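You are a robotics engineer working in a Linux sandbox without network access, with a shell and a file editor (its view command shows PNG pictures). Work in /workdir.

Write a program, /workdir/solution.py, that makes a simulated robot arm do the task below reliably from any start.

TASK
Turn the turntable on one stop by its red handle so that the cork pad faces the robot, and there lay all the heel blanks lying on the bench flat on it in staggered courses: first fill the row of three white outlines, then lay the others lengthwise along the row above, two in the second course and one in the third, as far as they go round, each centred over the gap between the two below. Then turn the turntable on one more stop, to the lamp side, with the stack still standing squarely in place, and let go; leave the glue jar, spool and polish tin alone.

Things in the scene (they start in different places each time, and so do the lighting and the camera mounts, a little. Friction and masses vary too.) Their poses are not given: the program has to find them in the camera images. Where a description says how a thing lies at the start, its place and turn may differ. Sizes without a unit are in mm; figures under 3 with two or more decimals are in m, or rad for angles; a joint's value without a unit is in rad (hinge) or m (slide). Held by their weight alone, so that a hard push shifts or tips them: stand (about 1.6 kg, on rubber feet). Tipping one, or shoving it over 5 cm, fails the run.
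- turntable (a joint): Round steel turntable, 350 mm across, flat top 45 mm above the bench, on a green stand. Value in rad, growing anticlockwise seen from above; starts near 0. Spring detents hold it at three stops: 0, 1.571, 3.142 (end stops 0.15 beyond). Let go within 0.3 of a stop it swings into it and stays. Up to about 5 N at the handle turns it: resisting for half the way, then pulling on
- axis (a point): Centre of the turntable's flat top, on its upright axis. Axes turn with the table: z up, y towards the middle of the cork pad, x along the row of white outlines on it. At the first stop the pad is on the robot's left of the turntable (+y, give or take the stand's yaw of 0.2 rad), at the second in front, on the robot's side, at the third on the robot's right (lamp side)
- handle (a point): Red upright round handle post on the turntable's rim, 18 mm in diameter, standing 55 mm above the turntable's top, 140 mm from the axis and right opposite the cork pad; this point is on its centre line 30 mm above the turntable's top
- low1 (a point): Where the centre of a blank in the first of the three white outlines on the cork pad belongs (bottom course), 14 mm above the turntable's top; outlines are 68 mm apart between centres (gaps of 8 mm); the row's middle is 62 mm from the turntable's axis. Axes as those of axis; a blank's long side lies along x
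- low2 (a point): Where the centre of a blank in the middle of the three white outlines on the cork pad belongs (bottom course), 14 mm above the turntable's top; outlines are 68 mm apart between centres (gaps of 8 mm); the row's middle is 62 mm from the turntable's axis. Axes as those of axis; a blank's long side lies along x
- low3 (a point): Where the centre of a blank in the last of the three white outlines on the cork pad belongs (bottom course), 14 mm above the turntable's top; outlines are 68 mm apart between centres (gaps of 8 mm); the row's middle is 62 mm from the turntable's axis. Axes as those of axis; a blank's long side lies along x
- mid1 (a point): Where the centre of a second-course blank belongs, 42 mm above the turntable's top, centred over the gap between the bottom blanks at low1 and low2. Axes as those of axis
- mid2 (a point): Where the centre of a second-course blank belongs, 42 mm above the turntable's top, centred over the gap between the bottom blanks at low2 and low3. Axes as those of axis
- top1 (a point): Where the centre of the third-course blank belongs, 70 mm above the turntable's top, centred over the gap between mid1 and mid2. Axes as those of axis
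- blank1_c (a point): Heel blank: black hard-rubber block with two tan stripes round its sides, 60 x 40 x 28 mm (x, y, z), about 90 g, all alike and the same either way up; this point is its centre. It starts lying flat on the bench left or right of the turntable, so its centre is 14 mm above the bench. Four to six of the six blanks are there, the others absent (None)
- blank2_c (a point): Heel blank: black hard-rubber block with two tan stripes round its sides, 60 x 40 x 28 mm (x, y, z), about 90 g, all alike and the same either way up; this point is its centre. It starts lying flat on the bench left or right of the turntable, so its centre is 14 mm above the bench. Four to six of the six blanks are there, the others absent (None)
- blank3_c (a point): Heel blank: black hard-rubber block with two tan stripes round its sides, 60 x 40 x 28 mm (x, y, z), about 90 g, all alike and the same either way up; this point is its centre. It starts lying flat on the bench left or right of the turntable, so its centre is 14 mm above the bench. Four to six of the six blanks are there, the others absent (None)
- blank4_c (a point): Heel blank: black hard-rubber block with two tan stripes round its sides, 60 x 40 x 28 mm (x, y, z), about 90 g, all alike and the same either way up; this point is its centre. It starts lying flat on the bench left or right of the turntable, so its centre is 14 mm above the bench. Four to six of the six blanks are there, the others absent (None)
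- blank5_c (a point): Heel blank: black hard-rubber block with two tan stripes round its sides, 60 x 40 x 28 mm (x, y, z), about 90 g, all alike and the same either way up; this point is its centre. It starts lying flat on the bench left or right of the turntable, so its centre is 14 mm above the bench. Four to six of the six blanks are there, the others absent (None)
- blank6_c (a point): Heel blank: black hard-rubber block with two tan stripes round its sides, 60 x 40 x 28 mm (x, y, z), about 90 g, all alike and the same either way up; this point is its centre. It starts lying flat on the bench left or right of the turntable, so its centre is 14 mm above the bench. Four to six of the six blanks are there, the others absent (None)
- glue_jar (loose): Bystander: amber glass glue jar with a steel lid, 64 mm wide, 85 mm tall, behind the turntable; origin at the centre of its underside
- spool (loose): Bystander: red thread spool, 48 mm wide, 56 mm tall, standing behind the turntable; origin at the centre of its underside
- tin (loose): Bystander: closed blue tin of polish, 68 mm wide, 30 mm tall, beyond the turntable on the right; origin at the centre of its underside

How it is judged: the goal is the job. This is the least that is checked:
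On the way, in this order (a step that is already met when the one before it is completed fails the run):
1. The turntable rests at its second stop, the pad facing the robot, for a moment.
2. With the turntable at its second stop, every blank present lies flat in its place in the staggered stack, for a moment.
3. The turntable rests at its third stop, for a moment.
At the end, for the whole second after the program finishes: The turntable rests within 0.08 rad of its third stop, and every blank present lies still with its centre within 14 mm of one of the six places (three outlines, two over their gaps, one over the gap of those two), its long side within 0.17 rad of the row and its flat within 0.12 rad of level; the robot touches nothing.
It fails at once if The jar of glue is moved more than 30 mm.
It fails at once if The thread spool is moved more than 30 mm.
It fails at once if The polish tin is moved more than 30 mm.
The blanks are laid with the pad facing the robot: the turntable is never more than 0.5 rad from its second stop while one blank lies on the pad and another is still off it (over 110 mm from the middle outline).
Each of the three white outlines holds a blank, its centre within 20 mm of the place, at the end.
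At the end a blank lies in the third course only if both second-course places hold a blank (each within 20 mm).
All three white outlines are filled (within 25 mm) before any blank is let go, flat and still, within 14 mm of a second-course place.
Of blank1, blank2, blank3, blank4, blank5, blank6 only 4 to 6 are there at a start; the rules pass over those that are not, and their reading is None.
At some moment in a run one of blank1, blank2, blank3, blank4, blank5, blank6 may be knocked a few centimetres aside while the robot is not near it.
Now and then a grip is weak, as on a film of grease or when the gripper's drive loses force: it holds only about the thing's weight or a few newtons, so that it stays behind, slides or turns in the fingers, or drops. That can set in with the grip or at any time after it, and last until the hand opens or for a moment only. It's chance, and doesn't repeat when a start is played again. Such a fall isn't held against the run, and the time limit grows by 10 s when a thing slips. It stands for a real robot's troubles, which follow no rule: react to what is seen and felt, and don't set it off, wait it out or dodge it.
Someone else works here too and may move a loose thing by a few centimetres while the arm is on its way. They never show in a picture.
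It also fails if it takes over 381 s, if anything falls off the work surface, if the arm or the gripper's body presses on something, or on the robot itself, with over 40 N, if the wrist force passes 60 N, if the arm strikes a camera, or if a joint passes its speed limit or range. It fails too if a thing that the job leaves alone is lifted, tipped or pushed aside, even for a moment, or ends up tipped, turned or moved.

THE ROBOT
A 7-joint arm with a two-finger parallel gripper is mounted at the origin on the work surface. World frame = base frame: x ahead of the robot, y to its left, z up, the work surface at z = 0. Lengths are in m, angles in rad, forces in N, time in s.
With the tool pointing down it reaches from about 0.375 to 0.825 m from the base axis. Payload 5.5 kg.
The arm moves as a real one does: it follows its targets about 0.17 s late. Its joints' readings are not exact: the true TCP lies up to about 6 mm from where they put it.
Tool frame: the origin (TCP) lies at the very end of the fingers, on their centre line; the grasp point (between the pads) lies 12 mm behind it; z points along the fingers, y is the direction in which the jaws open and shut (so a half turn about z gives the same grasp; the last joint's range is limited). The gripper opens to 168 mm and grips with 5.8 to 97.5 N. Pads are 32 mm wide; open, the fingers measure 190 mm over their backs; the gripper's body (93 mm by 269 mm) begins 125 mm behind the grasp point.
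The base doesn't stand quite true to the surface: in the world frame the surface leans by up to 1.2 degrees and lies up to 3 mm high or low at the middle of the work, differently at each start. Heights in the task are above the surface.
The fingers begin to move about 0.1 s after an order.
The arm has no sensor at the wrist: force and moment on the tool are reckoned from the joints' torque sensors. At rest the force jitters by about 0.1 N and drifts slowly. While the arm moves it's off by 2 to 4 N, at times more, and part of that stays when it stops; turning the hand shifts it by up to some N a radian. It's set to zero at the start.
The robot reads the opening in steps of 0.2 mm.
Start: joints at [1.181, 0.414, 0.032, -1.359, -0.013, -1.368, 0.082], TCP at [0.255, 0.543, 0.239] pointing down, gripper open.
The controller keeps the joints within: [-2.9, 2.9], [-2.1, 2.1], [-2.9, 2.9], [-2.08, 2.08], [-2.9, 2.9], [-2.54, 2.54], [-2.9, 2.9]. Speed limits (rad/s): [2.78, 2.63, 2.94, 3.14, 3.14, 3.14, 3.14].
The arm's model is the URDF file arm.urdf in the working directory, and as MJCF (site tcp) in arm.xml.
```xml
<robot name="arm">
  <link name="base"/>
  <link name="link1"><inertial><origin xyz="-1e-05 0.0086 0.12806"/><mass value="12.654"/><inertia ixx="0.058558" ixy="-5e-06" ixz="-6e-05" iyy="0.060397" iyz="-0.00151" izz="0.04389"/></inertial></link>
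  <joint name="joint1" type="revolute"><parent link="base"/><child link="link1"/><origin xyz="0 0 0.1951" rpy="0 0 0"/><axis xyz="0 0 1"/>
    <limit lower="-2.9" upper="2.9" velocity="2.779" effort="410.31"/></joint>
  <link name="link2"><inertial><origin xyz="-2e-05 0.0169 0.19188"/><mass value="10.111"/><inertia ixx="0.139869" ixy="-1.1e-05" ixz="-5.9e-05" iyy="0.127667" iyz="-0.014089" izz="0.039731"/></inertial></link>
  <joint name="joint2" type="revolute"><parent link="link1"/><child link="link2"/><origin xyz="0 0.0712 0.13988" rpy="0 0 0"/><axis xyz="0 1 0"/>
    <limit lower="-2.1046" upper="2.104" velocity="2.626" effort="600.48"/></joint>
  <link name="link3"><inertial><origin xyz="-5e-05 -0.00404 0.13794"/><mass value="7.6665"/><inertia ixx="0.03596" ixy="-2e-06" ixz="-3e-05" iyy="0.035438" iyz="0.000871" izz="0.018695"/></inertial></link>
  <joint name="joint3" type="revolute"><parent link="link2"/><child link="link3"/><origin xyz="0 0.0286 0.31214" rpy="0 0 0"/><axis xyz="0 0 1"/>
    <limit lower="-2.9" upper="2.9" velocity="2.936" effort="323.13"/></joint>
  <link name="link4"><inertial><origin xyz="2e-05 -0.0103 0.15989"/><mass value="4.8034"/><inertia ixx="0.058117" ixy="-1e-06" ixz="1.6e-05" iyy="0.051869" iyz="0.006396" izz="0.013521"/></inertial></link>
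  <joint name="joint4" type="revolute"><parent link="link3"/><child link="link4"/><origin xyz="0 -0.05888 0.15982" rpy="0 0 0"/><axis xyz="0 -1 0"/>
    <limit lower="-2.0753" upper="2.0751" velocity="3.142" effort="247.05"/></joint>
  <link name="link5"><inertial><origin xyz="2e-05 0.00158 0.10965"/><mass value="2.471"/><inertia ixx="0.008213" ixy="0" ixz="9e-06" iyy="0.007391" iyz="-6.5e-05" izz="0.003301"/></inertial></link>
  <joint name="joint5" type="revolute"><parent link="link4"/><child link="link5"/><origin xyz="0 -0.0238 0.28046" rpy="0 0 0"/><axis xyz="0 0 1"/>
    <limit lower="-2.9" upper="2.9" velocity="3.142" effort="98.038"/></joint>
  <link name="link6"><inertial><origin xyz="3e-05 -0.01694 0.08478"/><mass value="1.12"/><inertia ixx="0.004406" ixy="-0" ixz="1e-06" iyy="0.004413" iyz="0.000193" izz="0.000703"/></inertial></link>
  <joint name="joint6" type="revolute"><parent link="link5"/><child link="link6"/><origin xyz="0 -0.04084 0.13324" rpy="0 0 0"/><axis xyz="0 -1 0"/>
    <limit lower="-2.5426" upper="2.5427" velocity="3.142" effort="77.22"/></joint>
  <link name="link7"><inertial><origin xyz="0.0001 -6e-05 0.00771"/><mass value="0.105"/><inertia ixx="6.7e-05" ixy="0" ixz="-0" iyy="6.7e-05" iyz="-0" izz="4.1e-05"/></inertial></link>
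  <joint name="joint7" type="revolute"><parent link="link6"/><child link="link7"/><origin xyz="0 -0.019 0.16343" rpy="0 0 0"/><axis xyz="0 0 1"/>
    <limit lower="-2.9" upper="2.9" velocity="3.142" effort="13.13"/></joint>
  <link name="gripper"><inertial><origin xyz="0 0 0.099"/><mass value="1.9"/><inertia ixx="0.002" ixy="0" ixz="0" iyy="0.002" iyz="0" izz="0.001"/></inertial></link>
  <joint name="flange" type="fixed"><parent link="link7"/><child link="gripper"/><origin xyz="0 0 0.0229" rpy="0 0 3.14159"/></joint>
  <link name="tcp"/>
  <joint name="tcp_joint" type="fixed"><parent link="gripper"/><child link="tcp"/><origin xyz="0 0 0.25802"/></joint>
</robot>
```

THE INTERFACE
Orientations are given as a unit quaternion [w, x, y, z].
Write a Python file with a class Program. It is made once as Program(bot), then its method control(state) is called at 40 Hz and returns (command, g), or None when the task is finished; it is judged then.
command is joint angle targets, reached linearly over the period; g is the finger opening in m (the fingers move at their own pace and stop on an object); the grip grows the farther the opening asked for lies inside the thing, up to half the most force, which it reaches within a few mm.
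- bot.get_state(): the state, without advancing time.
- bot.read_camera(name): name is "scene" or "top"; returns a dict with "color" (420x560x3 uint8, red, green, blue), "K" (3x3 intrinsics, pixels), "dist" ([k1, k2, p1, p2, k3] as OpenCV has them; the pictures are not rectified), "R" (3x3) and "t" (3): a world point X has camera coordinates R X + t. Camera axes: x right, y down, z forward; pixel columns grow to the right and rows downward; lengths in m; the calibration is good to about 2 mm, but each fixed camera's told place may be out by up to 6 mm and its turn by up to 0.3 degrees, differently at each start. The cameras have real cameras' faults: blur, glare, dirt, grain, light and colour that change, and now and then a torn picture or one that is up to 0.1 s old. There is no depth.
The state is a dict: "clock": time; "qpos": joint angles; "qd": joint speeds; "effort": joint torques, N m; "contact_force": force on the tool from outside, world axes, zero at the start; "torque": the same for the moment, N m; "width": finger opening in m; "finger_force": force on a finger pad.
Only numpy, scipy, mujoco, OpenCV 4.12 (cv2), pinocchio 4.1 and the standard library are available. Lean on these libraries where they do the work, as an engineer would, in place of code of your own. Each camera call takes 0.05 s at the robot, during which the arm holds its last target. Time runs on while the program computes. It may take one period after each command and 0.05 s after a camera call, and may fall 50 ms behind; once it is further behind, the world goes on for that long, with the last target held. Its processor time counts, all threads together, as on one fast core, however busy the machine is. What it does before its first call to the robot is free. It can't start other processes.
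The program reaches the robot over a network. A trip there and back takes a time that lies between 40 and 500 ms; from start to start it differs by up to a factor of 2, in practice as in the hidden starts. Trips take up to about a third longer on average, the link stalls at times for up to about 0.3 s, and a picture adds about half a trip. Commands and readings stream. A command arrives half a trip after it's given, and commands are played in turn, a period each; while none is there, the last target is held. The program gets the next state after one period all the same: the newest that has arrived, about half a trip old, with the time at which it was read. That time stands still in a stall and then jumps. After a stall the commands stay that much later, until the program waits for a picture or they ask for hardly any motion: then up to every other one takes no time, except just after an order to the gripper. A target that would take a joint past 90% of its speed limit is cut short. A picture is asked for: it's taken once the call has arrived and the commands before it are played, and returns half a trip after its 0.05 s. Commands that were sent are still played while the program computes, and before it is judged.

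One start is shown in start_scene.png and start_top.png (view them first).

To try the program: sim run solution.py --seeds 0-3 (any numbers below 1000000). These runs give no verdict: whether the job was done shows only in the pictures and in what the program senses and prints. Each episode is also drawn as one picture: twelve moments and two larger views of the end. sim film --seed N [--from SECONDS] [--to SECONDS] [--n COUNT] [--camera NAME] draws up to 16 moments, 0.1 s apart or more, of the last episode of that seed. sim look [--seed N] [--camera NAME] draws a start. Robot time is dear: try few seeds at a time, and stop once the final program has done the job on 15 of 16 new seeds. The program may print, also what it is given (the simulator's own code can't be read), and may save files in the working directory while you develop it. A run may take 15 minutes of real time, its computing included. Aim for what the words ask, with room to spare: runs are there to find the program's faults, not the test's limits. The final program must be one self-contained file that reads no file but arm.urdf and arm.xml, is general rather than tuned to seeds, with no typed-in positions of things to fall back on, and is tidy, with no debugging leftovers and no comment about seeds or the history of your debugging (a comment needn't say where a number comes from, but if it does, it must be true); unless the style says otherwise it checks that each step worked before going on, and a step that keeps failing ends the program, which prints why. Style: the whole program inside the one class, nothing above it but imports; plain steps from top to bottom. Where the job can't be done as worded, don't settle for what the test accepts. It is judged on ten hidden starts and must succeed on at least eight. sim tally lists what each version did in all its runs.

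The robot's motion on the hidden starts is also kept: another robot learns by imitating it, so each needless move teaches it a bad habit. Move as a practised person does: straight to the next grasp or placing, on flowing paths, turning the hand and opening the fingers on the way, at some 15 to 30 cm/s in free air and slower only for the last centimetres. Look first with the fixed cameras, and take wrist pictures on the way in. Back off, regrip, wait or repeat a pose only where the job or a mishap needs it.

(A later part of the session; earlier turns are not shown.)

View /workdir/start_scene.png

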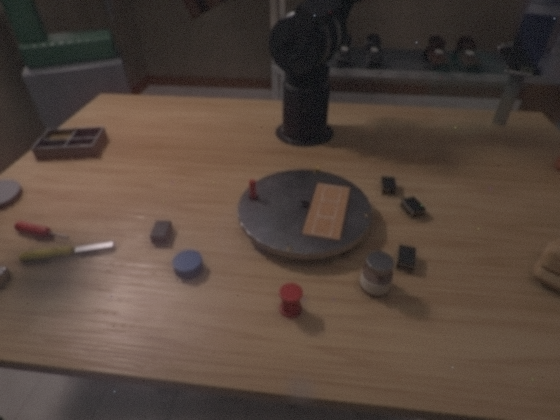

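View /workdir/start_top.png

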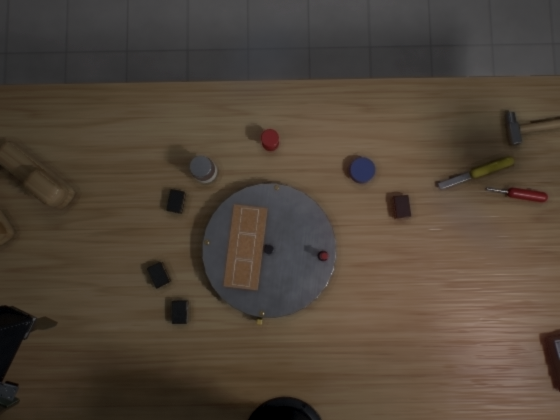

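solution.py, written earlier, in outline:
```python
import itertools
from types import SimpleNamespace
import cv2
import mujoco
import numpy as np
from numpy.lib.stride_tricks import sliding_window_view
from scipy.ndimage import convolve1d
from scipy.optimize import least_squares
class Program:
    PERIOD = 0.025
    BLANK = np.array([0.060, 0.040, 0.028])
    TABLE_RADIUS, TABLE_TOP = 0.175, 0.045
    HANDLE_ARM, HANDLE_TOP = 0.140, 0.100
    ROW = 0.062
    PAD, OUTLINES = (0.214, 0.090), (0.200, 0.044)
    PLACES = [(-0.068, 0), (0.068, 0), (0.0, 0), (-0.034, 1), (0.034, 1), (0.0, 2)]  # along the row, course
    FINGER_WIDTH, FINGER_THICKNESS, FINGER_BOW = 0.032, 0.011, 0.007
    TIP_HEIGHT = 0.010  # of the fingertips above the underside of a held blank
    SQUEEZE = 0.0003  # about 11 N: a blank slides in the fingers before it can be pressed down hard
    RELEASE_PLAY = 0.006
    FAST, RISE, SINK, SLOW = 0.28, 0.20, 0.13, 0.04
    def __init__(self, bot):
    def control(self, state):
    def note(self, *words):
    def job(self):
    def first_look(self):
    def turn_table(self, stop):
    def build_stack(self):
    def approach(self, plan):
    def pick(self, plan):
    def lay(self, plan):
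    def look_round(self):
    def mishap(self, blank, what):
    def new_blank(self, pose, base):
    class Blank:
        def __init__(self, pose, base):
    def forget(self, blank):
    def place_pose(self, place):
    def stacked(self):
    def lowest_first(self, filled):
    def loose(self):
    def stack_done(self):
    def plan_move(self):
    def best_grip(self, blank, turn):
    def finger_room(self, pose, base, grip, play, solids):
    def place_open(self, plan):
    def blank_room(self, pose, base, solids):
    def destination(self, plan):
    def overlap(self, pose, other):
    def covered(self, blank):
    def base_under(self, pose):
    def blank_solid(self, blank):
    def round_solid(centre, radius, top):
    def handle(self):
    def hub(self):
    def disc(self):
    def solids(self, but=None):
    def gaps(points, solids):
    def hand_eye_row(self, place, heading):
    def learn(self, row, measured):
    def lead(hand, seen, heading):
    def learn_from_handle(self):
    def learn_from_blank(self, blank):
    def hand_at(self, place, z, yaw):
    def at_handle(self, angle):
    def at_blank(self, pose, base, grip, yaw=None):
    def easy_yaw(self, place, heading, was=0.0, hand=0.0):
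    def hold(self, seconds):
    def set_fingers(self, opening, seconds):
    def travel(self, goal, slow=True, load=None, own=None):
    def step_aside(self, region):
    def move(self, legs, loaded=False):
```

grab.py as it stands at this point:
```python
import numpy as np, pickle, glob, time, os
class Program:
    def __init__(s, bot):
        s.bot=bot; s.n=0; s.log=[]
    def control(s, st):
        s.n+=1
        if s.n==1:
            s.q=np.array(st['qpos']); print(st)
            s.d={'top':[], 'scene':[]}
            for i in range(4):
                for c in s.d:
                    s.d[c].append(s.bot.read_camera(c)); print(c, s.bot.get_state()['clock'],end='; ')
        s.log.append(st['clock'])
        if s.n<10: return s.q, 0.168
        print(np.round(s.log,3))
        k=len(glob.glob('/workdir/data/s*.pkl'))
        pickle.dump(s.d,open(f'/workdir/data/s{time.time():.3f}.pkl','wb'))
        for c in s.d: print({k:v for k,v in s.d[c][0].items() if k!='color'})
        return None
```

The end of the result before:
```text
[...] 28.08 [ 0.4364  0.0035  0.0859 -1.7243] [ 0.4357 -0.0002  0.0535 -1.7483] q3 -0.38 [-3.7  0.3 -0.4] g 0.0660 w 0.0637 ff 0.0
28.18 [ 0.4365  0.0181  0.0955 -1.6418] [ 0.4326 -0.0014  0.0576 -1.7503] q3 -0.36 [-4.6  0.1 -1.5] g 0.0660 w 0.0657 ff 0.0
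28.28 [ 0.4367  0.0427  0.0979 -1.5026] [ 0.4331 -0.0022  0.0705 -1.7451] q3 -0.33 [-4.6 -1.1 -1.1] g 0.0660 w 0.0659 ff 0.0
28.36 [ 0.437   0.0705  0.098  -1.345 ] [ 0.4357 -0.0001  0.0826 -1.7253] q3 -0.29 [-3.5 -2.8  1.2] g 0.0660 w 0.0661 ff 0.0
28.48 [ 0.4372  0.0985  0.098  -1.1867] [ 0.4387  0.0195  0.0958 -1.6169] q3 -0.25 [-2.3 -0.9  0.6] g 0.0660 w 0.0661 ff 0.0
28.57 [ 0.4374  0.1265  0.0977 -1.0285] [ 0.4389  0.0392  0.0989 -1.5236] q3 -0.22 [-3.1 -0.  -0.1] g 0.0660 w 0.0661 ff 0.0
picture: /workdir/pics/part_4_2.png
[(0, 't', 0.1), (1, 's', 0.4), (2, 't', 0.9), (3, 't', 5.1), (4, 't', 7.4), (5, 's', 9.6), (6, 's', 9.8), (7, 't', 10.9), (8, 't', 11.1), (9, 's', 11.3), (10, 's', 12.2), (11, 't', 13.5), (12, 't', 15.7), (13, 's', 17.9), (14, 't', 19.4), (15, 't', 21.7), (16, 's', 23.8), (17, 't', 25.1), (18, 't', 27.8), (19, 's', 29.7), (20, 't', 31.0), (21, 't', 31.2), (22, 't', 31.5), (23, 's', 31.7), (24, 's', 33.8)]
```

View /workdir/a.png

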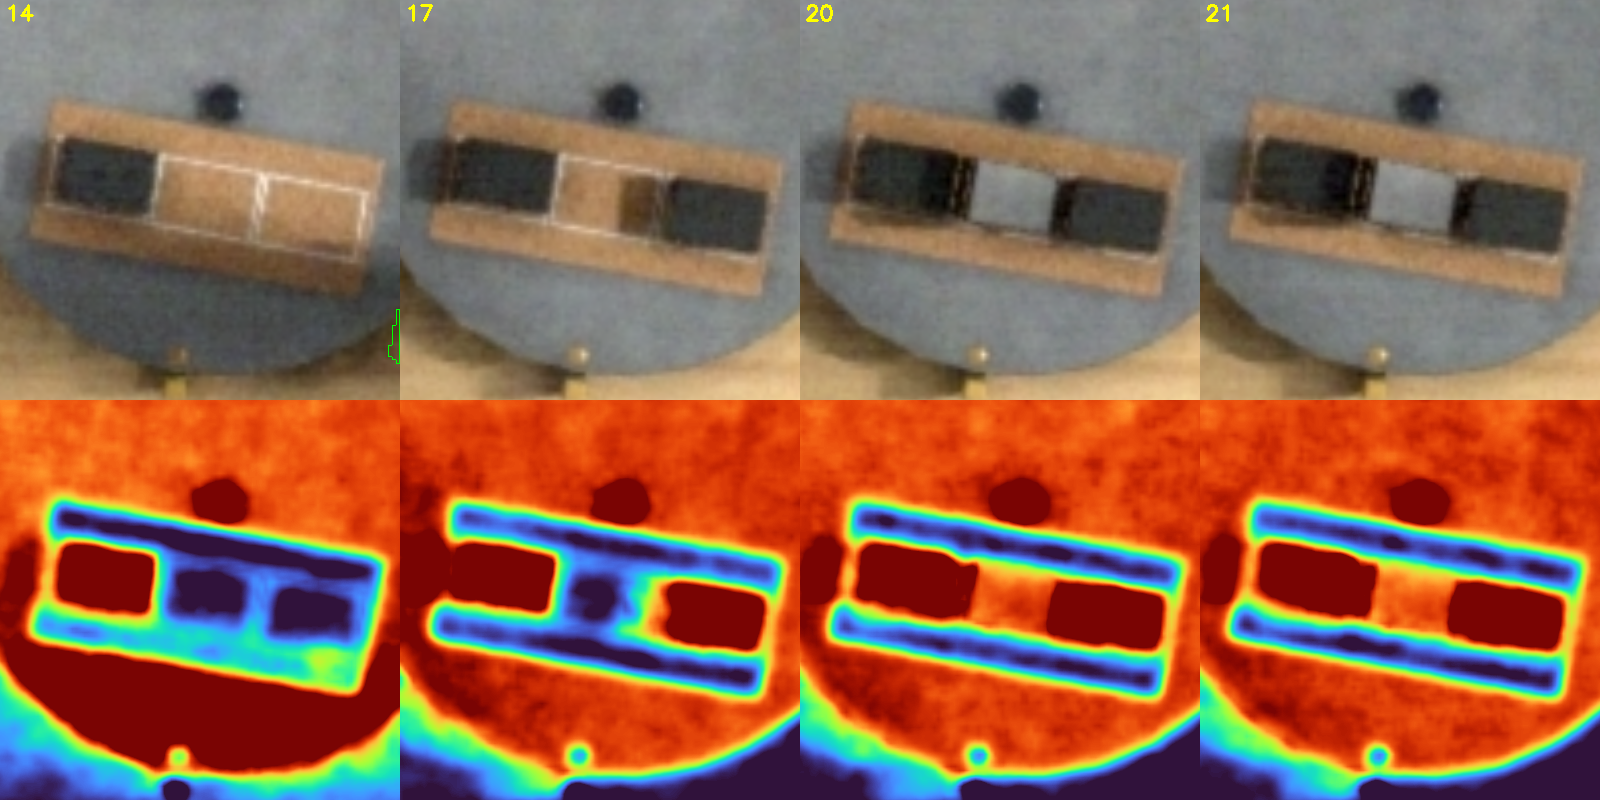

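```bash
cd /workdir; sed -i 's/print(st)//; s/; print(c, s.bot.get_state().*$//; /print(np.round/d; /for c in s.d: print/d; s/if s.n<10/if s.n<2/' grab.py; sim run grab.py --seeds 8-23 | grep -c ran
cat > t4.py <<'E'
from solution import *
import pickle,glob,time
np.set_printoptions(precision=2,suppress=True,linewidth=200)
V=[]
for f in sorted(glob.glob('data/s*.pkl')):
    d=pickle.load(open(f,'rb')); P=Program(None); P.q=np.array([1.181, 0.414, 0.032, -1.359, -0.013, -1.368, 0.082]); P.opening=.168
    r=[]
    for k in range(4):
        P.bench_turn,P.bench_origin,P.scene_fix=np.eye(3),np.zeros(3),np.zeros(6)
        t,s=P.view('top',d['top'][k]),P.view('scene',d['scene'][k]); tb=P.find_table(t); ok=P.level_bench(t,s,tb)
        P.bystanders=[]; P.table=tb; P.find_bystanders(t)
        r.append(np.r_[ok,tb*1000,P.bench_turn[2,:2]*1000,P.bench_origin[2]*1000,np.array(P.bystanders)[:,:2].ravel()*1000])
    r=np.array(r); print(f[-10:],r[:,0],np.ptp(r[:,1:],axis=0))
    V.append(d['top'][1]['color'][70:370,90:470,::-1])
cv2.imwrite('a.png',np.vstack([np.hstack(V[i:i+4]) for i in range(8,24,4)]))
E
python t4.py
```

View /workdir/a.png

```text
16
92.734.pkl [1. 1. 1. 1.] [0.   0.   0.   0.16 0.16 0.07 0.   0.   0.   0.   0.   0.  ]
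92.887.pkl [1. 1. 1. 1.] [0.12 0.   2.72 0.84 0.16 0.52 0.12 0.   4.04 0.   0.12 0.  ]
93.275.pkl [1. 1. 1. 1.] [0.15 0.27 2.   2.25 0.42 1.05 0.15 0.   0.15 0.   0.15 0.  ]
93.936.pkl [1. 1. 1. 1.] [0.15 0.21 1.28 0.87 0.13 0.45 0.15 0.   4.15 0.   3.85 0.  ]
03.800.pkl [1. 1. 1. 1.] [0.04 0.08 0.96 1.78 0.7  0.79 0.04 0.   0.04 0.   0.04 0.  ]
03.922.pkl [1. 1. 1. 1.] [0.04 0.   0.32 1.2  0.58 0.63 0.04 0.   0.04 0.   0.04 0.  ]
05.859.pkl [1. 1. 1. 1.] [0.   0.   0.   1.42 0.35 0.64 0.   0.   0.   0.   0.   0.  ]
06.524.pkl [1. 1. 1. 1.] [0.12 0.1  0.96 2.99 1.03 1.45 0.12 0.   0.12 0.   0.12 0.  ]
55.089.pkl [1. 1. 1. 1.] [0.23 0.12 3.52 1.05 0.47 0.63 0.23 0.   4.23 0.   0.23 0.  ]
57.492.pkl [1. 1. 1. 1.] [0.29 0.19 6.   1.13 0.28 0.5  0.29 0.   0.29 0.   3.85 0.  ]
58.699.pkl [1. 1. 1. 1.] [0.19 0.27 0.92 2.54 0.46 1.2  0.19 0.   0.19 4.   4.01 0.  ]
59.173.pkl [1. 1. 1. 1.] [0.08 0.08 1.28 1.32 0.35 0.71 0.08 0.   0.08 4.   0.08 0.  ]
67.831.pkl [1. 1. 1. 1.] [0.12 0.08 2.56 1.09 0.21 0.51 0.12 0.   3.88 0.   0.12 0.  ]
72.010.pkl [1. 1. 1. 1.] [0.19 0.15 3.04 0.34 0.26 0.17 0.19 0.   0.19 0.   0.19 0.  ]
72.533.pkl [1. 1. 1. 1.] [0.   0.   0.   1.64 1.81 0.82 0.   0.   0.   0.   0.   0.  ]
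73.946.pkl [1. 1. 1. 1.] [0.   0.   0.   1.34 0.57 0.65 0.   0.   0.   0.   0.   0.  ]
81.819.pkl [1. 1. 1. 1.] [0.27 0.08 3.2  2.17 1.12 0.98 0.27 0.   0.27 0.   0.27 0.  ]
86.402.pkl [1. 1. 1. 1.] [0.19 0.15 2.88 0.72 0.29 0.37 0.19 0.   0.19 0.   0.19 0.  ]
87.283.pkl [1. 1. 1. 1.] [0.19 0.39 2.24 1.84 0.87 1.03 0.19 0.   0.19 0.   0.19 0.  ]
89.446.pkl [1. 1. 1. 1.] [0.04 0.   0.96 0.95 0.23 0.51 0.04 0.   0.04 0.   0.04 0.  ]
97.457.pkl [1. 1. 1. 1.] [0.08 0.12 1.28 2.03 1.25 0.83 0.08 0.   0.08 0.   0.08 0.  ]
02.066.pkl [1. 1. 1. 1.] [0.   0.   0.   0.85 0.59 0.48 0.   0.   0.   0.   0.   0.  ]
02.226.pkl [1. 1. 1. 1.] [0.15 0.   0.64 1.53 0.26 0.75 0.15 0.   4.15 0.   0.15 0.  ]
02.254.pkl [1. 1. 1. 1.] [0.15 0.08 2.24 5.19 0.5  2.81 0.15 0.   0.15 0.   0.15 0.  ]
```

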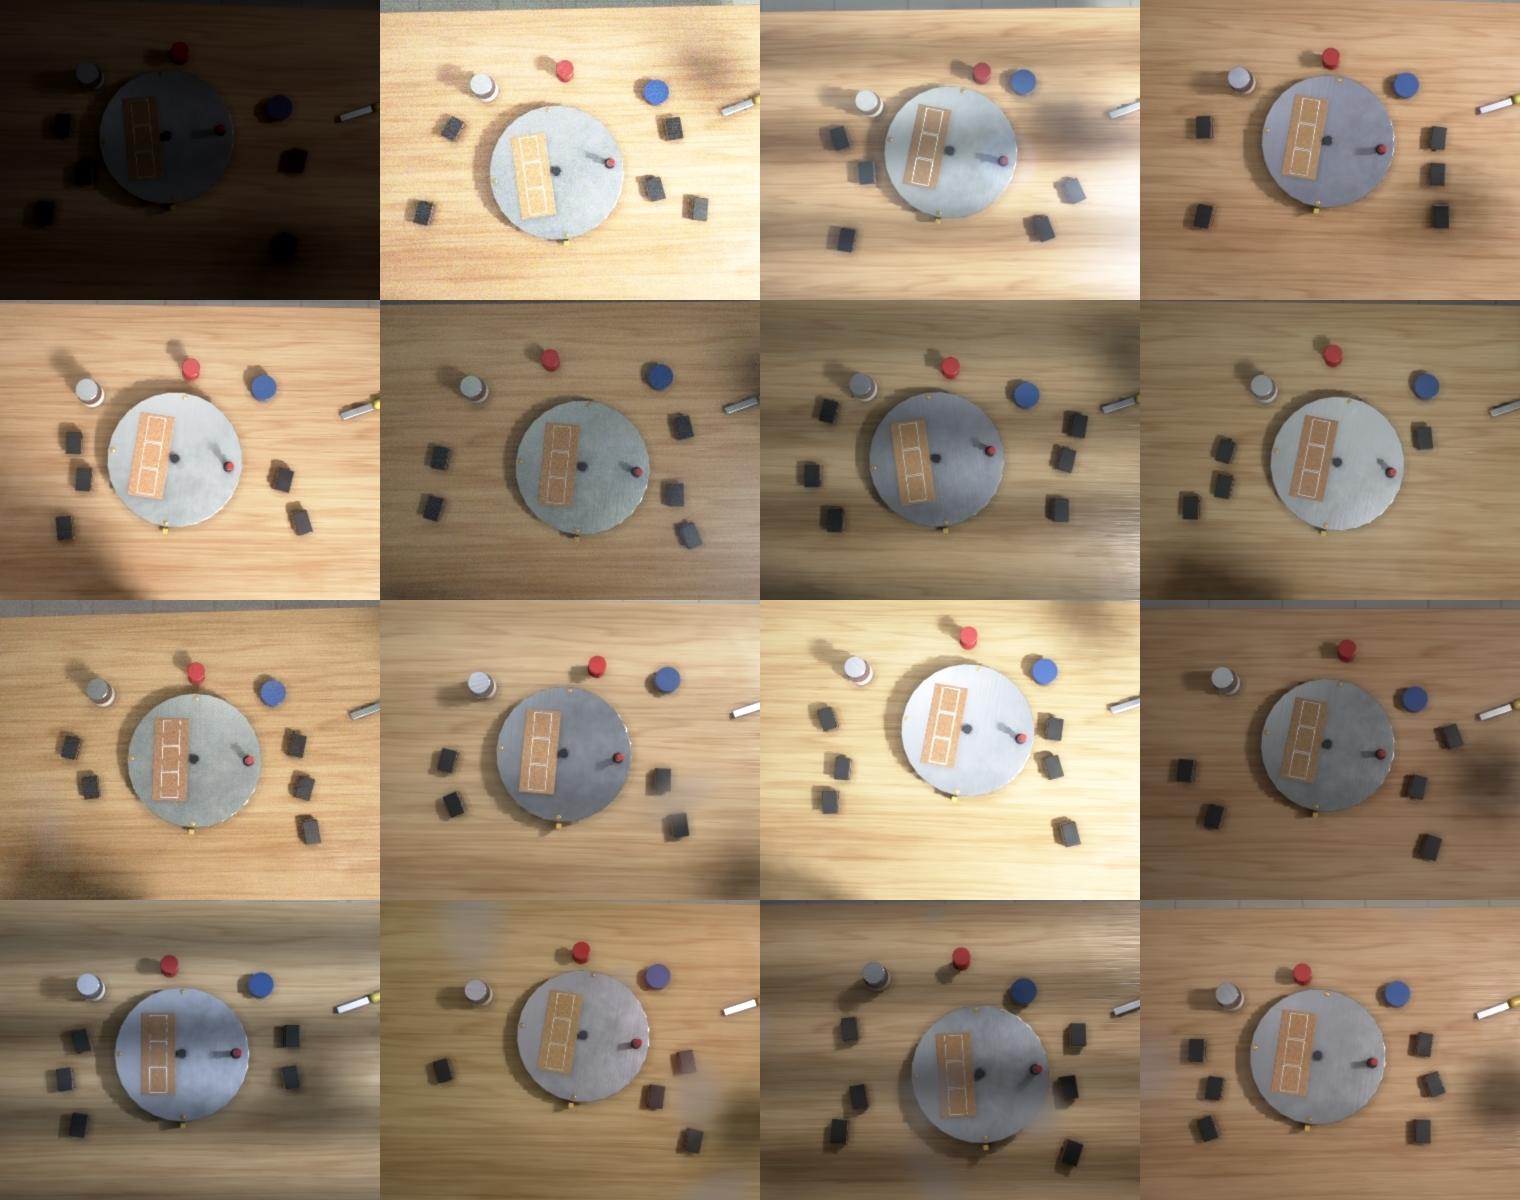

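```bash
cd /workdir; cat > t5.py <<'E'
from solution import *
import pickle,glob,time,sys
np.set_printoptions(precision=2,suppress=True,linewidth=200)
def fine(P,v,image,base,pose,share,wp):
    n=P.carry(pose*[0,0,1],[[0,1,0],[0,-1,0],[1,0,0],[-1,0,0]])[:,:2]
    par=(n@(v.eye[:2]-pose[:2])/(v.eye[2]-base)*.028).clip(0)
    ins,out=(P.sides(P.BLANK,base+.028,g) for g in(-.0025,.0025))
    for p in(ins,out): p[:,2]-=np.repeat(par>0,8)*.028*share
    w=1/(1+(par/wp)**2)
    def sc(poses):
        e=np.nan_to_num(-P.contrast(v,image,poses,ins,out)).reshape(len(poses),4,-1).mean(2)
        return e@w
    return P.search(sc,pose,(.005,.005,.1))[0]
T=[];F=[];D={}
for f in sorted(glob.glob('data/s*.pkl')):
    d=pickle.load(open(f,'rb')); P=Program(None); P.q=np.array([1.181, 0.414, 0.032, -1.359, -0.013, -1.368, 0.082]); P.opening=.168
    t,s=P.view('top',d['top'][0]),P.view('scene',d['scene'][0]); P.level_bench(t,s,P.find_table(t))
    t=P.view('top',d['top'][0]); P.table=P.find_table(t); P.find_bystanders(t); C=[]
    for k in range(4):
        top=P.view('top',d['top'][k]); lin=cv2.GaussianBlur(d['top'][k]['color'].astype('f'),(0,0),.6)[...,:2].sum(-1)
        known=P.veil(top,[P.hull(so,.003) for so in P.bystanders])+P.backdrop_veil(top,0)
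        im=top.rubber+known
        grid = P.grid(np.arange(0.2, 0.88, 0.005), np.arange(-0.55, 0.55, 0.005), 0.04)
        flat = P.sample(top, im, grid); blobs = np.nan_to_num(P.blur(flat, 2) - P.blur(flat, 7))
        peaks = (blobs == cv2.dilate(blobs, np.ones((7, 7)))) & (blobs > 0.06)
        for c,b in zip(grid[peaks],blobs[peaks]):
            p,_=P.search(P.blank_score(top,im,0),np.r_[c[:2],0],(.012,.012,np.pi/2),(7,7,13),3)
            alt={(sh,wp):fine(P,top,lin+known,0,p,sh,wp) for sh in(0,.4,.7,1) for wp in(.003,.006)}; alt['r']=p
            p2=alt[(.7,.006)]
            e=lambda im:np.sort(np.nanmean(P.contrast(top,im+known,p2[None],P.sides(P.BLANK,.028,-.005),P.sides(P.BLANK,.028,.007)).reshape(4,-1),1))
            C.append((k,p2,np.r_[b,e(top.rubber),e(-top.warm)],alt))
    good=[c[1] for c in C if c[2][1]>.2 and c[2][0]>.15 and abs(c[1][1])<.42]
    cl=[]
    for g in good:
        if not any(P.distance(g,x)<.02 for x in cl): cl.append(g)
    print(f[-10:],len(cl),[sum(P.distance(c[1],x)<.02 for c in C) for x in cl],end=' | ')
    for c in C:
        (T if any(P.distance(c[1],x)<.02 for x in cl) else F).append(np.r_[c[2],c[1][:2]])
    for x in cl:
        m=[c[3] for c in C if P.distance(c[1],x)<.02]
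        for key in m[0]:
            a=np.array([q[key] for q in m]); r=np.median([q['r'] for q in m],0); dd=a-r; dd[:,2]=P.wrap(dd[:,2])
            D.setdefault(key,[]).append(np.r_[np.ptp(dd,axis=0),np.median(dd,0),x[:2]])
T,F=np.array(T),np.array(F); print()
for q in(0,1,5): print('T',q,np.nanpercentile(T,q,axis=0))
print(T[np.argsort(T[:,1])[:6]]);print(T[np.argsort(T[:,0])[:4]])
for q in(100,99,95): print('F',q,np.nanpercentile(F,q,axis=0))
print(len(F),F[np.argsort(-F[:,2])[:12]])
for k,a in D.items():
    a=np.array(a); print(k,'ptp',a[:,:3].mean(0)*1000,a[:,:3].max(0)*1000,'vs rubber',a[:,3:6].std(0)*1000,'slope',np.polyfit(a[:,6],a[:,3],1)[0]*1000,np.polyfit(a[:,7],a[:,4],1)[0]*1000, 'mean',a[:,3:6].mean(0)*1000)
E
python t5.py 2>&1 | grep -v -i warn
```

```text
  e=lambda im:np.sort(np.nanmean(P.contrast(top,im+known,p2[None],P.sides(P.BLANK,.028,-.005),P.sides(P.BLANK,.028,.007)).reshape(4,-1),1))
92.734.pkl 5 [np.int64(4), np.int64(4), np.int64(4), np.int64(4), np.int64(4)] | 92.887.pkl 7 [np.int64(4), np.int64(4), np.int64(4), np.int64(4), np.int64(4), np.int64(4), np.int64(5)] | 93.275.pkl 5 [np.int64(4), np.int64(4), np.int64(4), np.int64(4), np.int64(4)] | 93.936.pkl 5 [np.int64(4), np.int64(4), np.int64(4), np.int64(4), np.int64(3)] | 03.800.pkl 7 [np.int64(4), np.int64(4), np.int64(4), np.int64(4), np.int64(4), np.int64(4), np.int64(4)] | 03.922.pkl 7 [np.int64(4), np.int64(4), np.int64(4), np.int64(4), np.int64(4), np.int64(4), np.int64(4)] | 05.859.pkl 7 [np.int64(4), np.int64(4), np.int64(4), np.int64(4), np.int64(4), np.int64(4), np.int64(4)] | 06.524.pkl 6 [np.int64(4), np.int64(4), np.int64(4), np.int64(4), np.int64(4), np.int64(4)] | 55.089.pkl 5 [np.int64(4), np.int64(4), np.int64(4), np.int64(4), np.int64(4)] | 57.492.pkl 5 [np.int64(4), np.int64(4), np.int64(4), np.int64(4), np.int64(4)] | 58.699.pkl 9 [np.int64(4), np.int64(4), np.int64(4), np.int64(4), np.int64(5), np.int64(2), np.int64(4), np.int64(3), np.int64(2)] | 59.173.pkl 6 [np.int64(4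), np.int64(4), np.int64(4), np.int64(4), np.int64(4), np.int64(4)] | 67.831.pkl 6 [np.int64(4), np.int64(4), np.int64(4), np.int64(4), np.int64(4), np.int64(4)] | 72.010.pkl 8 [np.int64(4), np.int64(4), np.int64(4), np.int64(2), np.int64(4), np.int64(4), np.int64(4), np.int64(4)] | 72.533.pkl 9 [np.int64(4), np.int64(4), np.int64(4), np.int64(4), np.int64(4), np.int64(4), np.int64(4), np.int64(4), np.int64(5)] | 73.946.pkl 4 [np.int64(4), np.int64(4), np.int64(4), np.int64(4)] | 81.819.pkl 8 [np.int64(4), np.int64(4), np.int64(4), np.int64(4), np.int64(4), np.int64(4), np.int64(4), np.int64(3)] | 86.402.pkl 6 [np.int64(4), np.int64(4), np.int64(4), np.int64(4), np.int64(4), np.int64(4)] | 87.283.pkl 8 [np.int64(4), np.int64(4), np.int64(4), np.int64(4), np.int64(4), np.int64(4), np.int64(4), np.int64(4)] | 89.446.pkl 7 [np.int64(4), np.int64(4), np.int64(4), np.int64(4), np.int64(4), np.int64(4), np.int64(4)] | 97.457.pkl 7 [np.int64(4), np.int64(4), np.int64(4), np.int64(4), np.int64(4), np.int64(4), np.int64(4)] | 02.066.pkl 5 [np.int64(4), np.int64(4), np.int64(4), np.int64(4), np.int64(4)] | 02.226.pkl 8 [np.int64(4), np.int64(4), np.int64(4), np.int64(4), np.int64(4), np.int64(4), np.int64(4), np.int64(4)] | 02.254.pkl 9 [np.int64(4), np.int64(4), np.int64(4), np.int64(4), np.int64(4), np.int64(4), np.int64(4), np.int64(4), np.int64(4)] | 
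T 0 [ 0.06 -0.16  0.12  0.17  0.3  -0.21  0.01  0.1   0.14  0.29 -0.36]
T 1 [ 0.16 -0.05  0.17  0.24  0.52 -0.16  0.06  0.24  0.35  0.31 -0.35]
T 5 [ 0.23  0.15  0.22  0.29  0.72 -0.06  0.22  0.32  0.47  0.33 -0.34]
[[ 0.43 -0.16  0.33  0.35   nan -0.01  0.35  0.42   nan  0.33 -0.05]
 [ 0.35 -0.1   0.2   0.38   nan -0.04  0.21  0.44   nan  0.39  0.05]
 [ 0.38 -0.1   0.31  0.4    nan -0.13  0.35  0.56   nan  0.42  0.05]
 [ 0.38 -0.09  0.31  0.4    nan -0.12  0.35  0.57   nan  0.42  0.05]
 [ 0.38 -0.08  0.29  0.41   nan -0.11  0.33  0.54   nan  0.42  0.05]
 [ 0.33 -0.07  0.15  0.31   nan -0.05  0.12  0.31   nan  0.47  0.14]]
[[ 0.06  0.06  0.17   nan   nan  0.07  0.14   nan   nan  0.39  0.07]
 [ 0.12  0.08  0.23   nan   nan  0.09  0.29   nan   nan  0.41  0.1 ]
 [ 0.12  0.09  0.39  0.4    nan  0.06  0.52  0.61   nan  0.44  0.02]
 [ 0.14  0.12  0.19   nan   nan  0.1   0.17   nan   nan  0.74 -0.16]]
F 100 [0.65 0.49 0.81 1.24 0.83 0.49 0.82 1.74 0.81 0.9  0.57]
F 99 [0.51 0.2  0.5  0.52 0.73 0.28 0.5  0.54 0.71 0.88 0.56]
F 95 [0.35 0.16 0.32 0.4  0.59 0.17 0.36 0.4  0.5  0.8  0.53]
1905 [[ 0.09  0.35  0.81   nan   nan  0.35  0.59   nan   nan  0.35 -0.02]
 [ 0.09  0.3   0.75   nan   nan  0.28  0.6    nan   nan  0.35 -0.02]
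 [ 0.21  0.06  0.74   nan   nan -0.3  -0.16   nan   nan  0.76  0.04]
 [ 0.09  0.23  0.72   nan   nan  0.26  0.58   nan   nan  0.35 -0.02]
 [ 0.07  0.24  0.72   nan   nan -0.09  0.15   nan   nan  0.52 -0.11]
 [ 0.14  0.48  0.68   nan   nan  0.49  0.62   nan   nan  0.36  0.05]
 [ 0.1   0.41  0.64   nan   nan  0.44  0.59   nan   nan  0.37  0.01]
 [ 0.11  0.42  0.63   nan   nan  0.45  0.59   nan   nan  0.37  0.01]
 [ 0.12  0.43  0.63   nan   nan  0.45  0.59   nan   nan  0.37  0.01]
 [ 0.13  0.42  0.63   nan   nan  0.41  0.6    nan   nan  0.37  0.01]
 [ 0.09  0.38  0.6    nan   nan  0.42  0.54   nan   nan  0.35 -0.02]
 [ 0.09  0.38  0.59   nan   nan  0.42  0.53   nan   nan  0.35 -0.02]]
(0, 0.003) ptp [  1.06   1.25 103.63] [  13.22   17.56 1497.31] vs rubber [ 1.35  1.46 47.46] slope 0.7492930880131836 0.6791009101040125 mean [ 0.08 -0.13  7.3 ]
(0, 0.006) ptp [  1.03   1.19 104.81] [  13.22   17.56 1497.31] vs rubber [ 1.36  1.43 44.02] slope 0.8319670456945245 0.7032741579790213 mean [ 0.08 -0.06  5.22]
(0.4, 0.003) ptp [  1.08   1.23 107.28] [  16.6    18.2  1498.91] vs rubber [ 1.32  1.53 51.22] slope 2.427441607476058 1.7845524802996668 mean [ 0.17 -0.13  7.99]
(0.4, 0.006) ptp [  1.07   1.24 107.21] [  16.6    18.2  1505.31] vs rubber [ 1.27  1.59 48.86] slope 2.598510724933839 2.4734462537832624 mean [0.16 0.08 5.92]
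(0.7, 0.003) ptp [  1.15   1.3  112.38] [  16.6    18.88 1507.71] vs rubber [ 1.35  1.64 52.3 ] slope 2.965830406090212 1.9880496246126957 mean [ 0.13 -0.12  7.89]
(0.7, 0.006) ptp [  1.12   1.28 111.82] [  16.6    18.88 1506.91] vs rubber [ 1.38  1.8  52.87] slope 4.000383485047036 2.7565542157722405 mean [0.22 0.08 4.25]
(1, 0.003) ptp [  1.17   1.35 111.06] [  16.6    17.38 1522.52] vs rubber [ 1.52  1.78 53.41] slope 3.963270062583773 2.178086120248062 mean [ 0.19 -0.19 10.14]
(1, 0.006) ptp [  1.17   1.32 110.24] [  16.6    17.38 1525.31] vs rubber [ 1.63  2.16 55.64] slope 5.643398188873952 3.1061323878423184 mean [0.3  0.12 6.35]
r ptp [  1.14   1.29 104.  ] [  11.84   23.32 1528.91] vs rubber [ 0.    0.   19.17] slope -8.030023506448681e-15 3.8026113424641965e-16 mean [-0.   -0.    1.35]
```

```bash
cd /workdir; python - <<'E'
s=open('t5.py').read()
s=s.replace("            C.append((k","""            if (np.isfinite(P.blank_edges(top,im,p2[None],0)[0]).sum(1)>=5).sum()<3: continue
            C.append((k""").replace("sum(P.distance(c[1],x)<.02 for c in C) for x in cl]","int(sum(P.distance(c[1],x)<.02 for c in C)) for x in cl]").replace("c[2][1]>.2 and c[2][0]>.15","c[2][2]>.3 and c[2][0]>.15 and c[2][7]>.2")
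open('t5.py','w').write(s)
E
python t5.py 2>&1 | grep -v -i warn
```

```text
  e=lambda im:np.sort(np.nanmean(P.contrast(top,im+known,p2[None],P.sides(P.BLANK,.028,-.005),P.sides(P.BLANK,.028,.007)).reshape(4,-1),1))
92.734.pkl 5 [4, 4, 4, 4, 4] | 92.887.pkl 5 [4, 4, 4, 4, 4] | 93.275.pkl 5 [4, 4, 4, 4, 4] | 93.936.pkl 4 [4, 4, 4, 4] | 03.800.pkl 4 [4, 4, 4, 4] | 03.922.pkl 6 [4, 4, 4, 4, 4, 4] | 05.859.pkl 5 [4, 4, 4, 4, 4] | 06.524.pkl 5 [4, 4, 4, 4, 4] | 55.089.pkl 5 [4, 4, 4, 4, 4] | 57.492.pkl 5 [4, 4, 4, 4, 4] | 58.699.pkl 5 [4, 4, 4, 4, 4] | 59.173.pkl 5 [4, 4, 4, 4, 4] | 67.831.pkl 5 [4, 4, 4, 4, 4] | 72.010.pkl 5 [4, 4, 4, 4, 4] | 72.533.pkl 6 [4, 4, 4, 4, 4, 4] | 73.946.pkl 4 [4, 4, 4, 4] | 81.819.pkl 5 [4, 4, 4, 4, 4] | 86.402.pkl 4 [4, 4, 4, 4] | 87.283.pkl 6 [4, 4, 4, 4, 4, 4] | 89.446.pkl 5 [4, 4, 4, 4, 4] | 97.457.pkl 7 [4, 4, 4, 4, 4, 2, 4] | 02.066.pkl 4 [4, 4, 4, 4] | 02.226.pkl 6 [4, 4, 4, 4, 4, 4] | 02.254.pkl 6 [4, 4, 4, 4, 4, 4] | 
T 0 [ 0.21  0.03  0.19  0.21  0.3  -0.21  0.01  0.1   0.14  0.29 -0.36]
T 1 [ 0.29  0.18  0.22  0.32  0.52 -0.17  0.05  0.29  0.35  0.3  -0.35]
T 5 [ 0.59  0.33  0.48  0.64  0.72 -0.07  0.23  0.36  0.47  0.32 -0.34]
[[ 0.3   0.03  0.32  0.35   nan  0.04  0.34  0.4    nan  0.71  0.29]
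 [ 0.29  0.04  0.29  0.31   nan  0.04  0.32  0.37   nan  0.71  0.29]
 [ 0.75  0.09  0.22  0.45  0.5   0.06  0.62  1.1   1.11  0.52 -0.3 ]
 [ 0.9   0.15  0.43  0.53  0.58  0.26  0.44  0.82  0.96  0.54 -0.31]
 [ 0.21  0.18  0.19  0.3    nan  0.17  0.2   0.39   nan  0.77  0.09]
 [ 0.21  0.18  0.19  0.21  0.3   0.03  0.07  0.1   0.16  0.45 -0.32]]
[[ 0.21  0.18  0.19  0.21  0.3   0.03  0.07  0.1   0.16  0.45 -0.32]
 [ 0.21  0.18  0.19  0.3    nan  0.17  0.2   0.39   nan  0.77  0.09]
 [ 0.24  0.19  0.19  0.31   nan  0.2   0.26  0.31   nan  0.77  0.09]
 [ 0.26  0.19  0.2   0.33   nan  0.21  0.26  0.32   nan  0.77  0.09]]
F 100 [0.65 0.26 0.39 0.55 0.83 0.32 0.36 0.58 0.81 0.9  0.57]
F 99 [0.6  0.21 0.32 0.48 0.73 0.26 0.31 0.4  0.72 0.88 0.56]
F 95 [0.42 0.16 0.23 0.36 0.59 0.21 0.27 0.33 0.5  0.84 0.55]
997 [[ 0.63  0.11  0.39  0.55  0.56  0.03  0.15  0.26  0.36  0.66 -0.44]
 [ 0.65  0.03  0.39  0.48  0.65 -0.02  0.23  0.4   0.44  0.67 -0.47]
 [ 0.64  0.03  0.39  0.48  0.65 -0.02  0.23  0.4   0.44  0.67 -0.47]
 [ 0.65  0.03  0.38  0.48  0.65 -0.02  0.23  0.4   0.44  0.67 -0.47]
 [ 0.65  0.03  0.38  0.48  0.65 -0.02  0.23  0.4   0.44  0.67 -0.47]
 [ 0.63  0.07  0.36  0.54  0.55  0.02  0.15  0.25  0.44  0.66 -0.44]
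 [ 0.63  0.07  0.35  0.54  0.55  0.02  0.14  0.25  0.44  0.66 -0.44]
 [ 0.63  0.07  0.34  0.53  0.56  0.02  0.13  0.23  0.44  0.66 -0.44]
 [ 0.5   0.06  0.34  0.35  0.45  0.    0.05  0.07  0.57  0.66 -0.45]
 [ 0.56  0.1   0.32  0.38  0.4   0.04  0.08  0.26  0.3   0.66 -0.44]
 [ 0.48  0.09  0.32  0.33  0.37 -0.04  0.04  0.24  0.32  0.66 -0.45]
 [ 0.57  0.11  0.31  0.34  0.48 -0.    0.06  0.08  0.42  0.66 -0.45]]
(0, 0.003) ptp [ 0.35  0.46 33.82] [  13.22   13.52 1497.31] vs rubber [ 0.62  0.86 19.09] slope 0.6877465885337347 1.1375511162367817 mean [ 0.16 -0.14  3.94]
(0, 0.006) ptp [ 0.37  0.37 32.47] [  13.22   13.52 1497.31] vs rubber [ 0.62  0.71 19.4 ] slope 0.21454718631414502 1.1399562418250986 mean [ 0.14 -0.1   4.25]
(0.4, 0.003) ptp [ 0.46  0.54 36.11] [  16.6    13.6  1498.91] vs rubber [ 0.52  0.99 27.17] slope 2.013007356013136 1.9115202347644806 mean [0.17 0.01 4.28]
(0.4, 0.006) ptp [ 0.45  0.5  36.31] [  16.6    13.6  1505.31] vs rubber [ 0.52  1.08 27.07] slope 2.30643881126117 2.6349838662147658 mean [0.16 0.21 3.63]
(0.7, 0.003) ptp [ 0.47  0.51 35.51] [  16.6    13.36 1507.71] vs rubber [ 0.61  1.2  30.41] slope 3.0998960869025787 2.0116922109034747 mean [0.18 0.09 4.28]
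(0.7, 0.006) ptp [ 0.44  0.55 36.37] [  16.6    13.6  1506.91] vs rubber [ 0.67  1.46 33.27] slope 3.7078538262872858 2.723367846553554 mean [0.21 0.36 2.77]
(1, 0.003) ptp [ 0.47  0.62 36.66] [  16.6    13.68 1518.91] vs rubber [ 0.73  1.26 32.93] slope 3.7014227022653663 1.9628178698200667 mean [0.2  0.1  5.29]
(1, 0.006) ptp [ 0.49  0.62 38.17] [  16.6    13.76 1525.31] vs rubber [ 0.83  1.8  39.38] slope 4.706661619389372 2.9042478280011546 mean [0.23 0.52 3.32]
r ptp [ 0.41  0.42 33.91] [  10.56   13.32 1528.91] vs rubber [0.  0.  2.4] slope -3.0973172209567365e-15 8.00208570428316e-17 mean [ 0.   -0.   -0.26]
```

```bash
cd /workdir; python - <<'E'
s=open('t5.py').read()
s=s.replace("for sh in(0,.4,.7,1) for wp in(.003,.006)","for sh in(0,) for wp in(.006,)").replace("alt[(.7,.006)]","alt[(0,.006)]")
s=s.replace("            C.append((k,p2,np.r_[b,e(top.rubber),e(-top.warm)]","""            def q(im):
                face=P.sample(top,im+known,P.carry(p2[None],P.grid(np.linspace(-.024,.024,7),np.linspace(-.014,.014,5),.028).reshape(-1,3)))
                o=np.nanmean(P.sample(top,im+known,P.carry(p2[None],P.sides(P.BLANK,.028,.007))).reshape(4,-1),1)
                return np.nanpercentile(face,15)-np.sort(o[np.isfinite(o)])[::-1][:2]
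            C.append((k,p2,np.r_[b,e(top.rubber),e(-top.warm),q(top.rubber),q(-top.warm)]""").replace("c[2][2]>.3 and c[2][0]>.15 and c[2][7]>.2","c[2][9]>.15")
s=s.replace("np.argsort(T[:,1])[:6]","np.argsort(T[:,9])[:12]").replace("np.argsort(-F[:,2])[:12]","np.argsort(-np.nan_to_num(F[:,9]))[:22]")
open('t5.py','w').write(s)
E
python t5.py 2>&1 | grep -v -i warn
```

```text
  e=lambda im:np.sort(np.nanmean(P.contrast(top,im+known,p2[None],P.sides(P.BLANK,.028,-.005),P.sides(P.BLANK,.028,.007)).reshape(4,-1),1))
  o=np.nanmean(P.sample(top,im+known,P.carry(p2[None],P.sides(P.BLANK,.028,.007))).reshape(4,-1),1)
92.734.pkl 6 [4, 4, 4, 4, 4, 6] | 92.887.pkl 6 [4, 4, 4, 4, 4, 6] | 93.275.pkl 6 [4, 4, 4, 4, 4, 3] | 93.936.pkl 5 [4, 4, 4, 4, 3] | 03.800.pkl 5 [4, 4, 4, 4, 4] | 03.922.pkl 6 [4, 4, 4, 4, 4, 4] | 05.859.pkl 6 [4, 4, 4, 4, 4, 5] | 06.524.pkl 6 [4, 4, 4, 4, 4, 4] | 55.089.pkl 5 [4, 4, 4, 4, 4] | 57.492.pkl 5 [4, 4, 4, 4, 4] | 58.699.pkl 6 [4, 4, 4, 4, 4, 2] | 59.173.pkl 6 [4, 4, 4, 4, 4, 4] | 67.831.pkl 6 [4, 4, 4, 4, 4, 3] | 72.010.pkl 6 [4, 4, 4, 4, 4, 4] | 72.533.pkl 7 [4, 4, 4, 4, 4, 4, 4] | 73.946.pkl 5 [4, 4, 4, 4, 4] | 81.819.pkl 6 [4, 4, 4, 4, 4, 4] | 86.402.pkl 5 [4, 4, 4, 4, 4] | 87.283.pkl 7 [4, 4, 4, 4, 4, 4, 5] | 89.446.pkl 6 [4, 4, 4, 4, 4, 3] | 97.457.pkl 6 [4, 4, 4, 4, 4, 4] | 02.066.pkl 4 [4, 4, 4, 4] | 02.226.pkl 7 [4, 4, 4, 4, 4, 4, 4] | 02.254.pkl 7 [4, 4, 4, 4, 4, 4, 4] | 
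T 0 [ 0.11  0.03  0.06  0.11  0.18 -0.21  0.01  0.1   0.14 -0.48  0.07 -0.35 -0.09  0.29 -0.36]
T 1 [ 0.15  0.11  0.15  0.16  0.36 -0.15  0.06  0.23  0.27  0.06  0.14 -0.28 -0.05  0.31 -0.35]
T 5 [ 0.23  0.16  0.19  0.22  0.7  -0.06  0.22  0.27  0.47  0.14  0.19 -0.17  0.18  0.32 -0.34]
[[ 0.9   0.24  0.3   0.45  0.56  0.07  0.6   0.82  1.18 -0.48  0.07 -0.11  0.25  0.54 -0.31]
 [ 0.75  0.21  0.39  0.41  0.81  0.18  0.66  0.94  1.34 -0.14  0.37  0.21  0.5   0.54 -0.31]
 [ 1.05  0.4   0.63  0.66  1.42  0.28  1.16  1.7   1.72 -0.07  0.8   0.17  1.1   0.53 -0.31]
 [ 2.55  0.25  2.42  2.88  3.19  0.05  0.59  0.9   1.01  0.01  2.67  0.    0.64  0.3  -0.27]
 [ 0.12  0.04  0.06  0.11   nan  0.16  0.17  0.21   nan  0.06  0.07  0.17  0.18  0.78  0.04]
 [ 0.13  0.04  0.07  0.13   nan  0.16  0.18  0.23   nan  0.06  0.07  0.18  0.18  0.78  0.04]
 [ 0.21  0.17  0.21  0.28   nan  0.2   0.22  0.37   nan  0.06  0.17  0.12  0.25  0.77  0.09]
 [ 0.23  0.13  0.17  0.21   nan  0.16  0.27  0.31   nan  0.07  0.15  0.14  0.26  0.75  0.13]
 [ 0.19  0.11  0.2   0.22   nan  0.16  0.31  0.33   nan  0.07  0.2   0.15  0.33  0.75  0.13]
 [ 0.16  0.04  0.15  0.18  0.21  0.06  0.18  0.24  0.27  0.08  0.17  0.13  0.18  0.87  0.02]
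 [ 0.14  0.04  0.14  0.16  0.2   0.08  0.17  0.23  0.26  0.08  0.17  0.14  0.18  0.87  0.02]
 [ 0.21  0.13  0.18  0.22   nan  0.19  0.28  0.34   nan  0.08  0.13  0.15  0.26  0.75  0.13]]
[[0.11 0.03 0.12 0.14 0.18 0.08 0.17 0.21 0.25 0.08 0.13 0.16 0.17 0.87 0.02]
 [0.12 0.04 0.06 0.11  nan 0.16 0.17 0.21  nan 0.06 0.07 0.17 0.18 0.78 0.04]
 [0.13 0.04 0.07 0.13  nan 0.16 0.18 0.23  nan 0.06 0.07 0.18 0.18 0.78 0.04]
 [0.14 0.04 0.14 0.16 0.2  0.08 0.17 0.23 0.26 0.08 0.17 0.14 0.18 0.87 0.02]]
F 100 [0.65 0.2  0.43 0.5  0.79 0.32 0.37 0.53 0.82 0.15 0.41 0.28 0.37 0.9  0.57]
F 99 [0.6  0.15 0.34 0.47 0.72 0.26 0.31 0.4  0.73 0.13 0.31 0.23 0.3  0.88 0.56]
F 95 [0.42 0.09 0.2  0.35 0.61 0.07 0.19 0.32 0.48 0.01 0.17 0.   0.18 0.83 0.55]
918 [[ 0.18  0.16  0.17  0.17   nan  0.2   0.2   0.21   nan  0.15  0.17  0.16  0.22  0.87  0.03]
 [ 0.18  0.16  0.17  0.17   nan  0.2   0.2   0.21   nan  0.15  0.17  0.16  0.22  0.87  0.03]
 [ 0.15  0.15  0.16  0.17   nan  0.26  0.29  0.31   nan  0.15  0.16  0.25  0.3   0.78  0.06]
 [ 0.14  0.15  0.15  0.16   nan  0.28  0.32  0.33   nan  0.15  0.15  0.28  0.34  0.78  0.06]
 [ 0.18  0.16  0.17  0.17   nan  0.2   0.21  0.21   nan  0.15  0.17  0.16  0.22  0.87  0.03]
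 [ 0.18  0.16  0.17  0.18   nan  0.19  0.2   0.21   nan  0.15  0.16  0.15  0.21  0.87  0.03]
 [ 0.16  0.14  0.16  0.18   nan  0.25  0.3   0.33   nan  0.14  0.16  0.23  0.3   0.78  0.06]
 [ 0.15  0.15  0.16  0.18   nan  0.27  0.29  0.33   nan  0.14  0.16  0.25  0.29  0.78  0.06]
 [ 0.24  0.08  0.14  0.15  0.18  0.11  0.14  0.15  0.2   0.13  0.13  0.09  0.14  0.76  0.24]
 [ 0.2   0.15  0.17  0.17   nan  0.26  0.29  0.31   nan  0.13  0.17  0.28  0.29  0.8   0.01]
 [ 0.15  0.13  0.16  0.17   nan  0.24  0.3   0.3    nan  0.13  0.16  0.2   0.3   0.78  0.06]
 [ 0.19  0.15  0.17  0.18   nan  0.26  0.29  0.31   nan  0.13  0.19  0.27  0.3   0.8   0.01]
 [ 0.19  0.14  0.17  0.18   nan  0.26  0.29  0.31   nan  0.13  0.19  0.27  0.3   0.8   0.01]
 [ 0.14  0.13  0.14  0.16   nan  0.26  0.31  0.33   nan  0.13  0.15  0.23  0.32  0.78  0.06]
 [ 0.15  0.13  0.16  0.18   nan  0.25  0.31  0.33   nan  0.12  0.15  0.21  0.3   0.78  0.06]
 [ 0.2   0.13  0.14  0.16   nan  0.28  0.28  0.41   nan  0.11  0.13  0.22  0.28  0.71 -0.19]
 [ 0.24  0.15  0.16  0.18   nan  0.12  0.15  0.19   nan  0.11  0.13  0.07  0.14  0.75  0.24]
 [ 0.23  0.13  0.16  0.19   nan  0.11  0.17  0.18   nan  0.11  0.2   0.11  0.17  0.75  0.24]
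 [ 0.19  0.15  0.16  0.17   nan  0.27  0.29  0.32   nan  0.11  0.16  0.28  0.3   0.8   0.01]
 [ 0.29  0.13  0.16  0.19  0.23 -0.05 -0.    0.    0.03  0.1   0.14 -0.13 -0.06  0.2  -0.01]
 [ 0.17  0.13  0.15  0.16  0.16  0.02  0.19  0.19  0.21  0.1   0.16 -0.03  0.19  0.83  0.03]
 [ 0.11  0.09  0.09  0.11  0.15  0.    0.17  0.17  0.19  0.1   0.1  -0.06  0.18  0.83  0.03]]
(0, 0.006) ptp [ 0.41  0.45 34.57] [  13.22   13.52 1497.31] vs rubber [ 0.73  1.46 38.44] slope -0.4732226449309492 1.1976296905711477 mean [ 0.09  0.09 -0.16]
r ptp [ 0.6   0.71 40.32] [  10.56   14.52 1528.91] vs rubber [0.   0.   4.17] slope 3.0583061870054857e-15 3.085531819690468e-17 mean [ 0.   -0.   -0.52]
```

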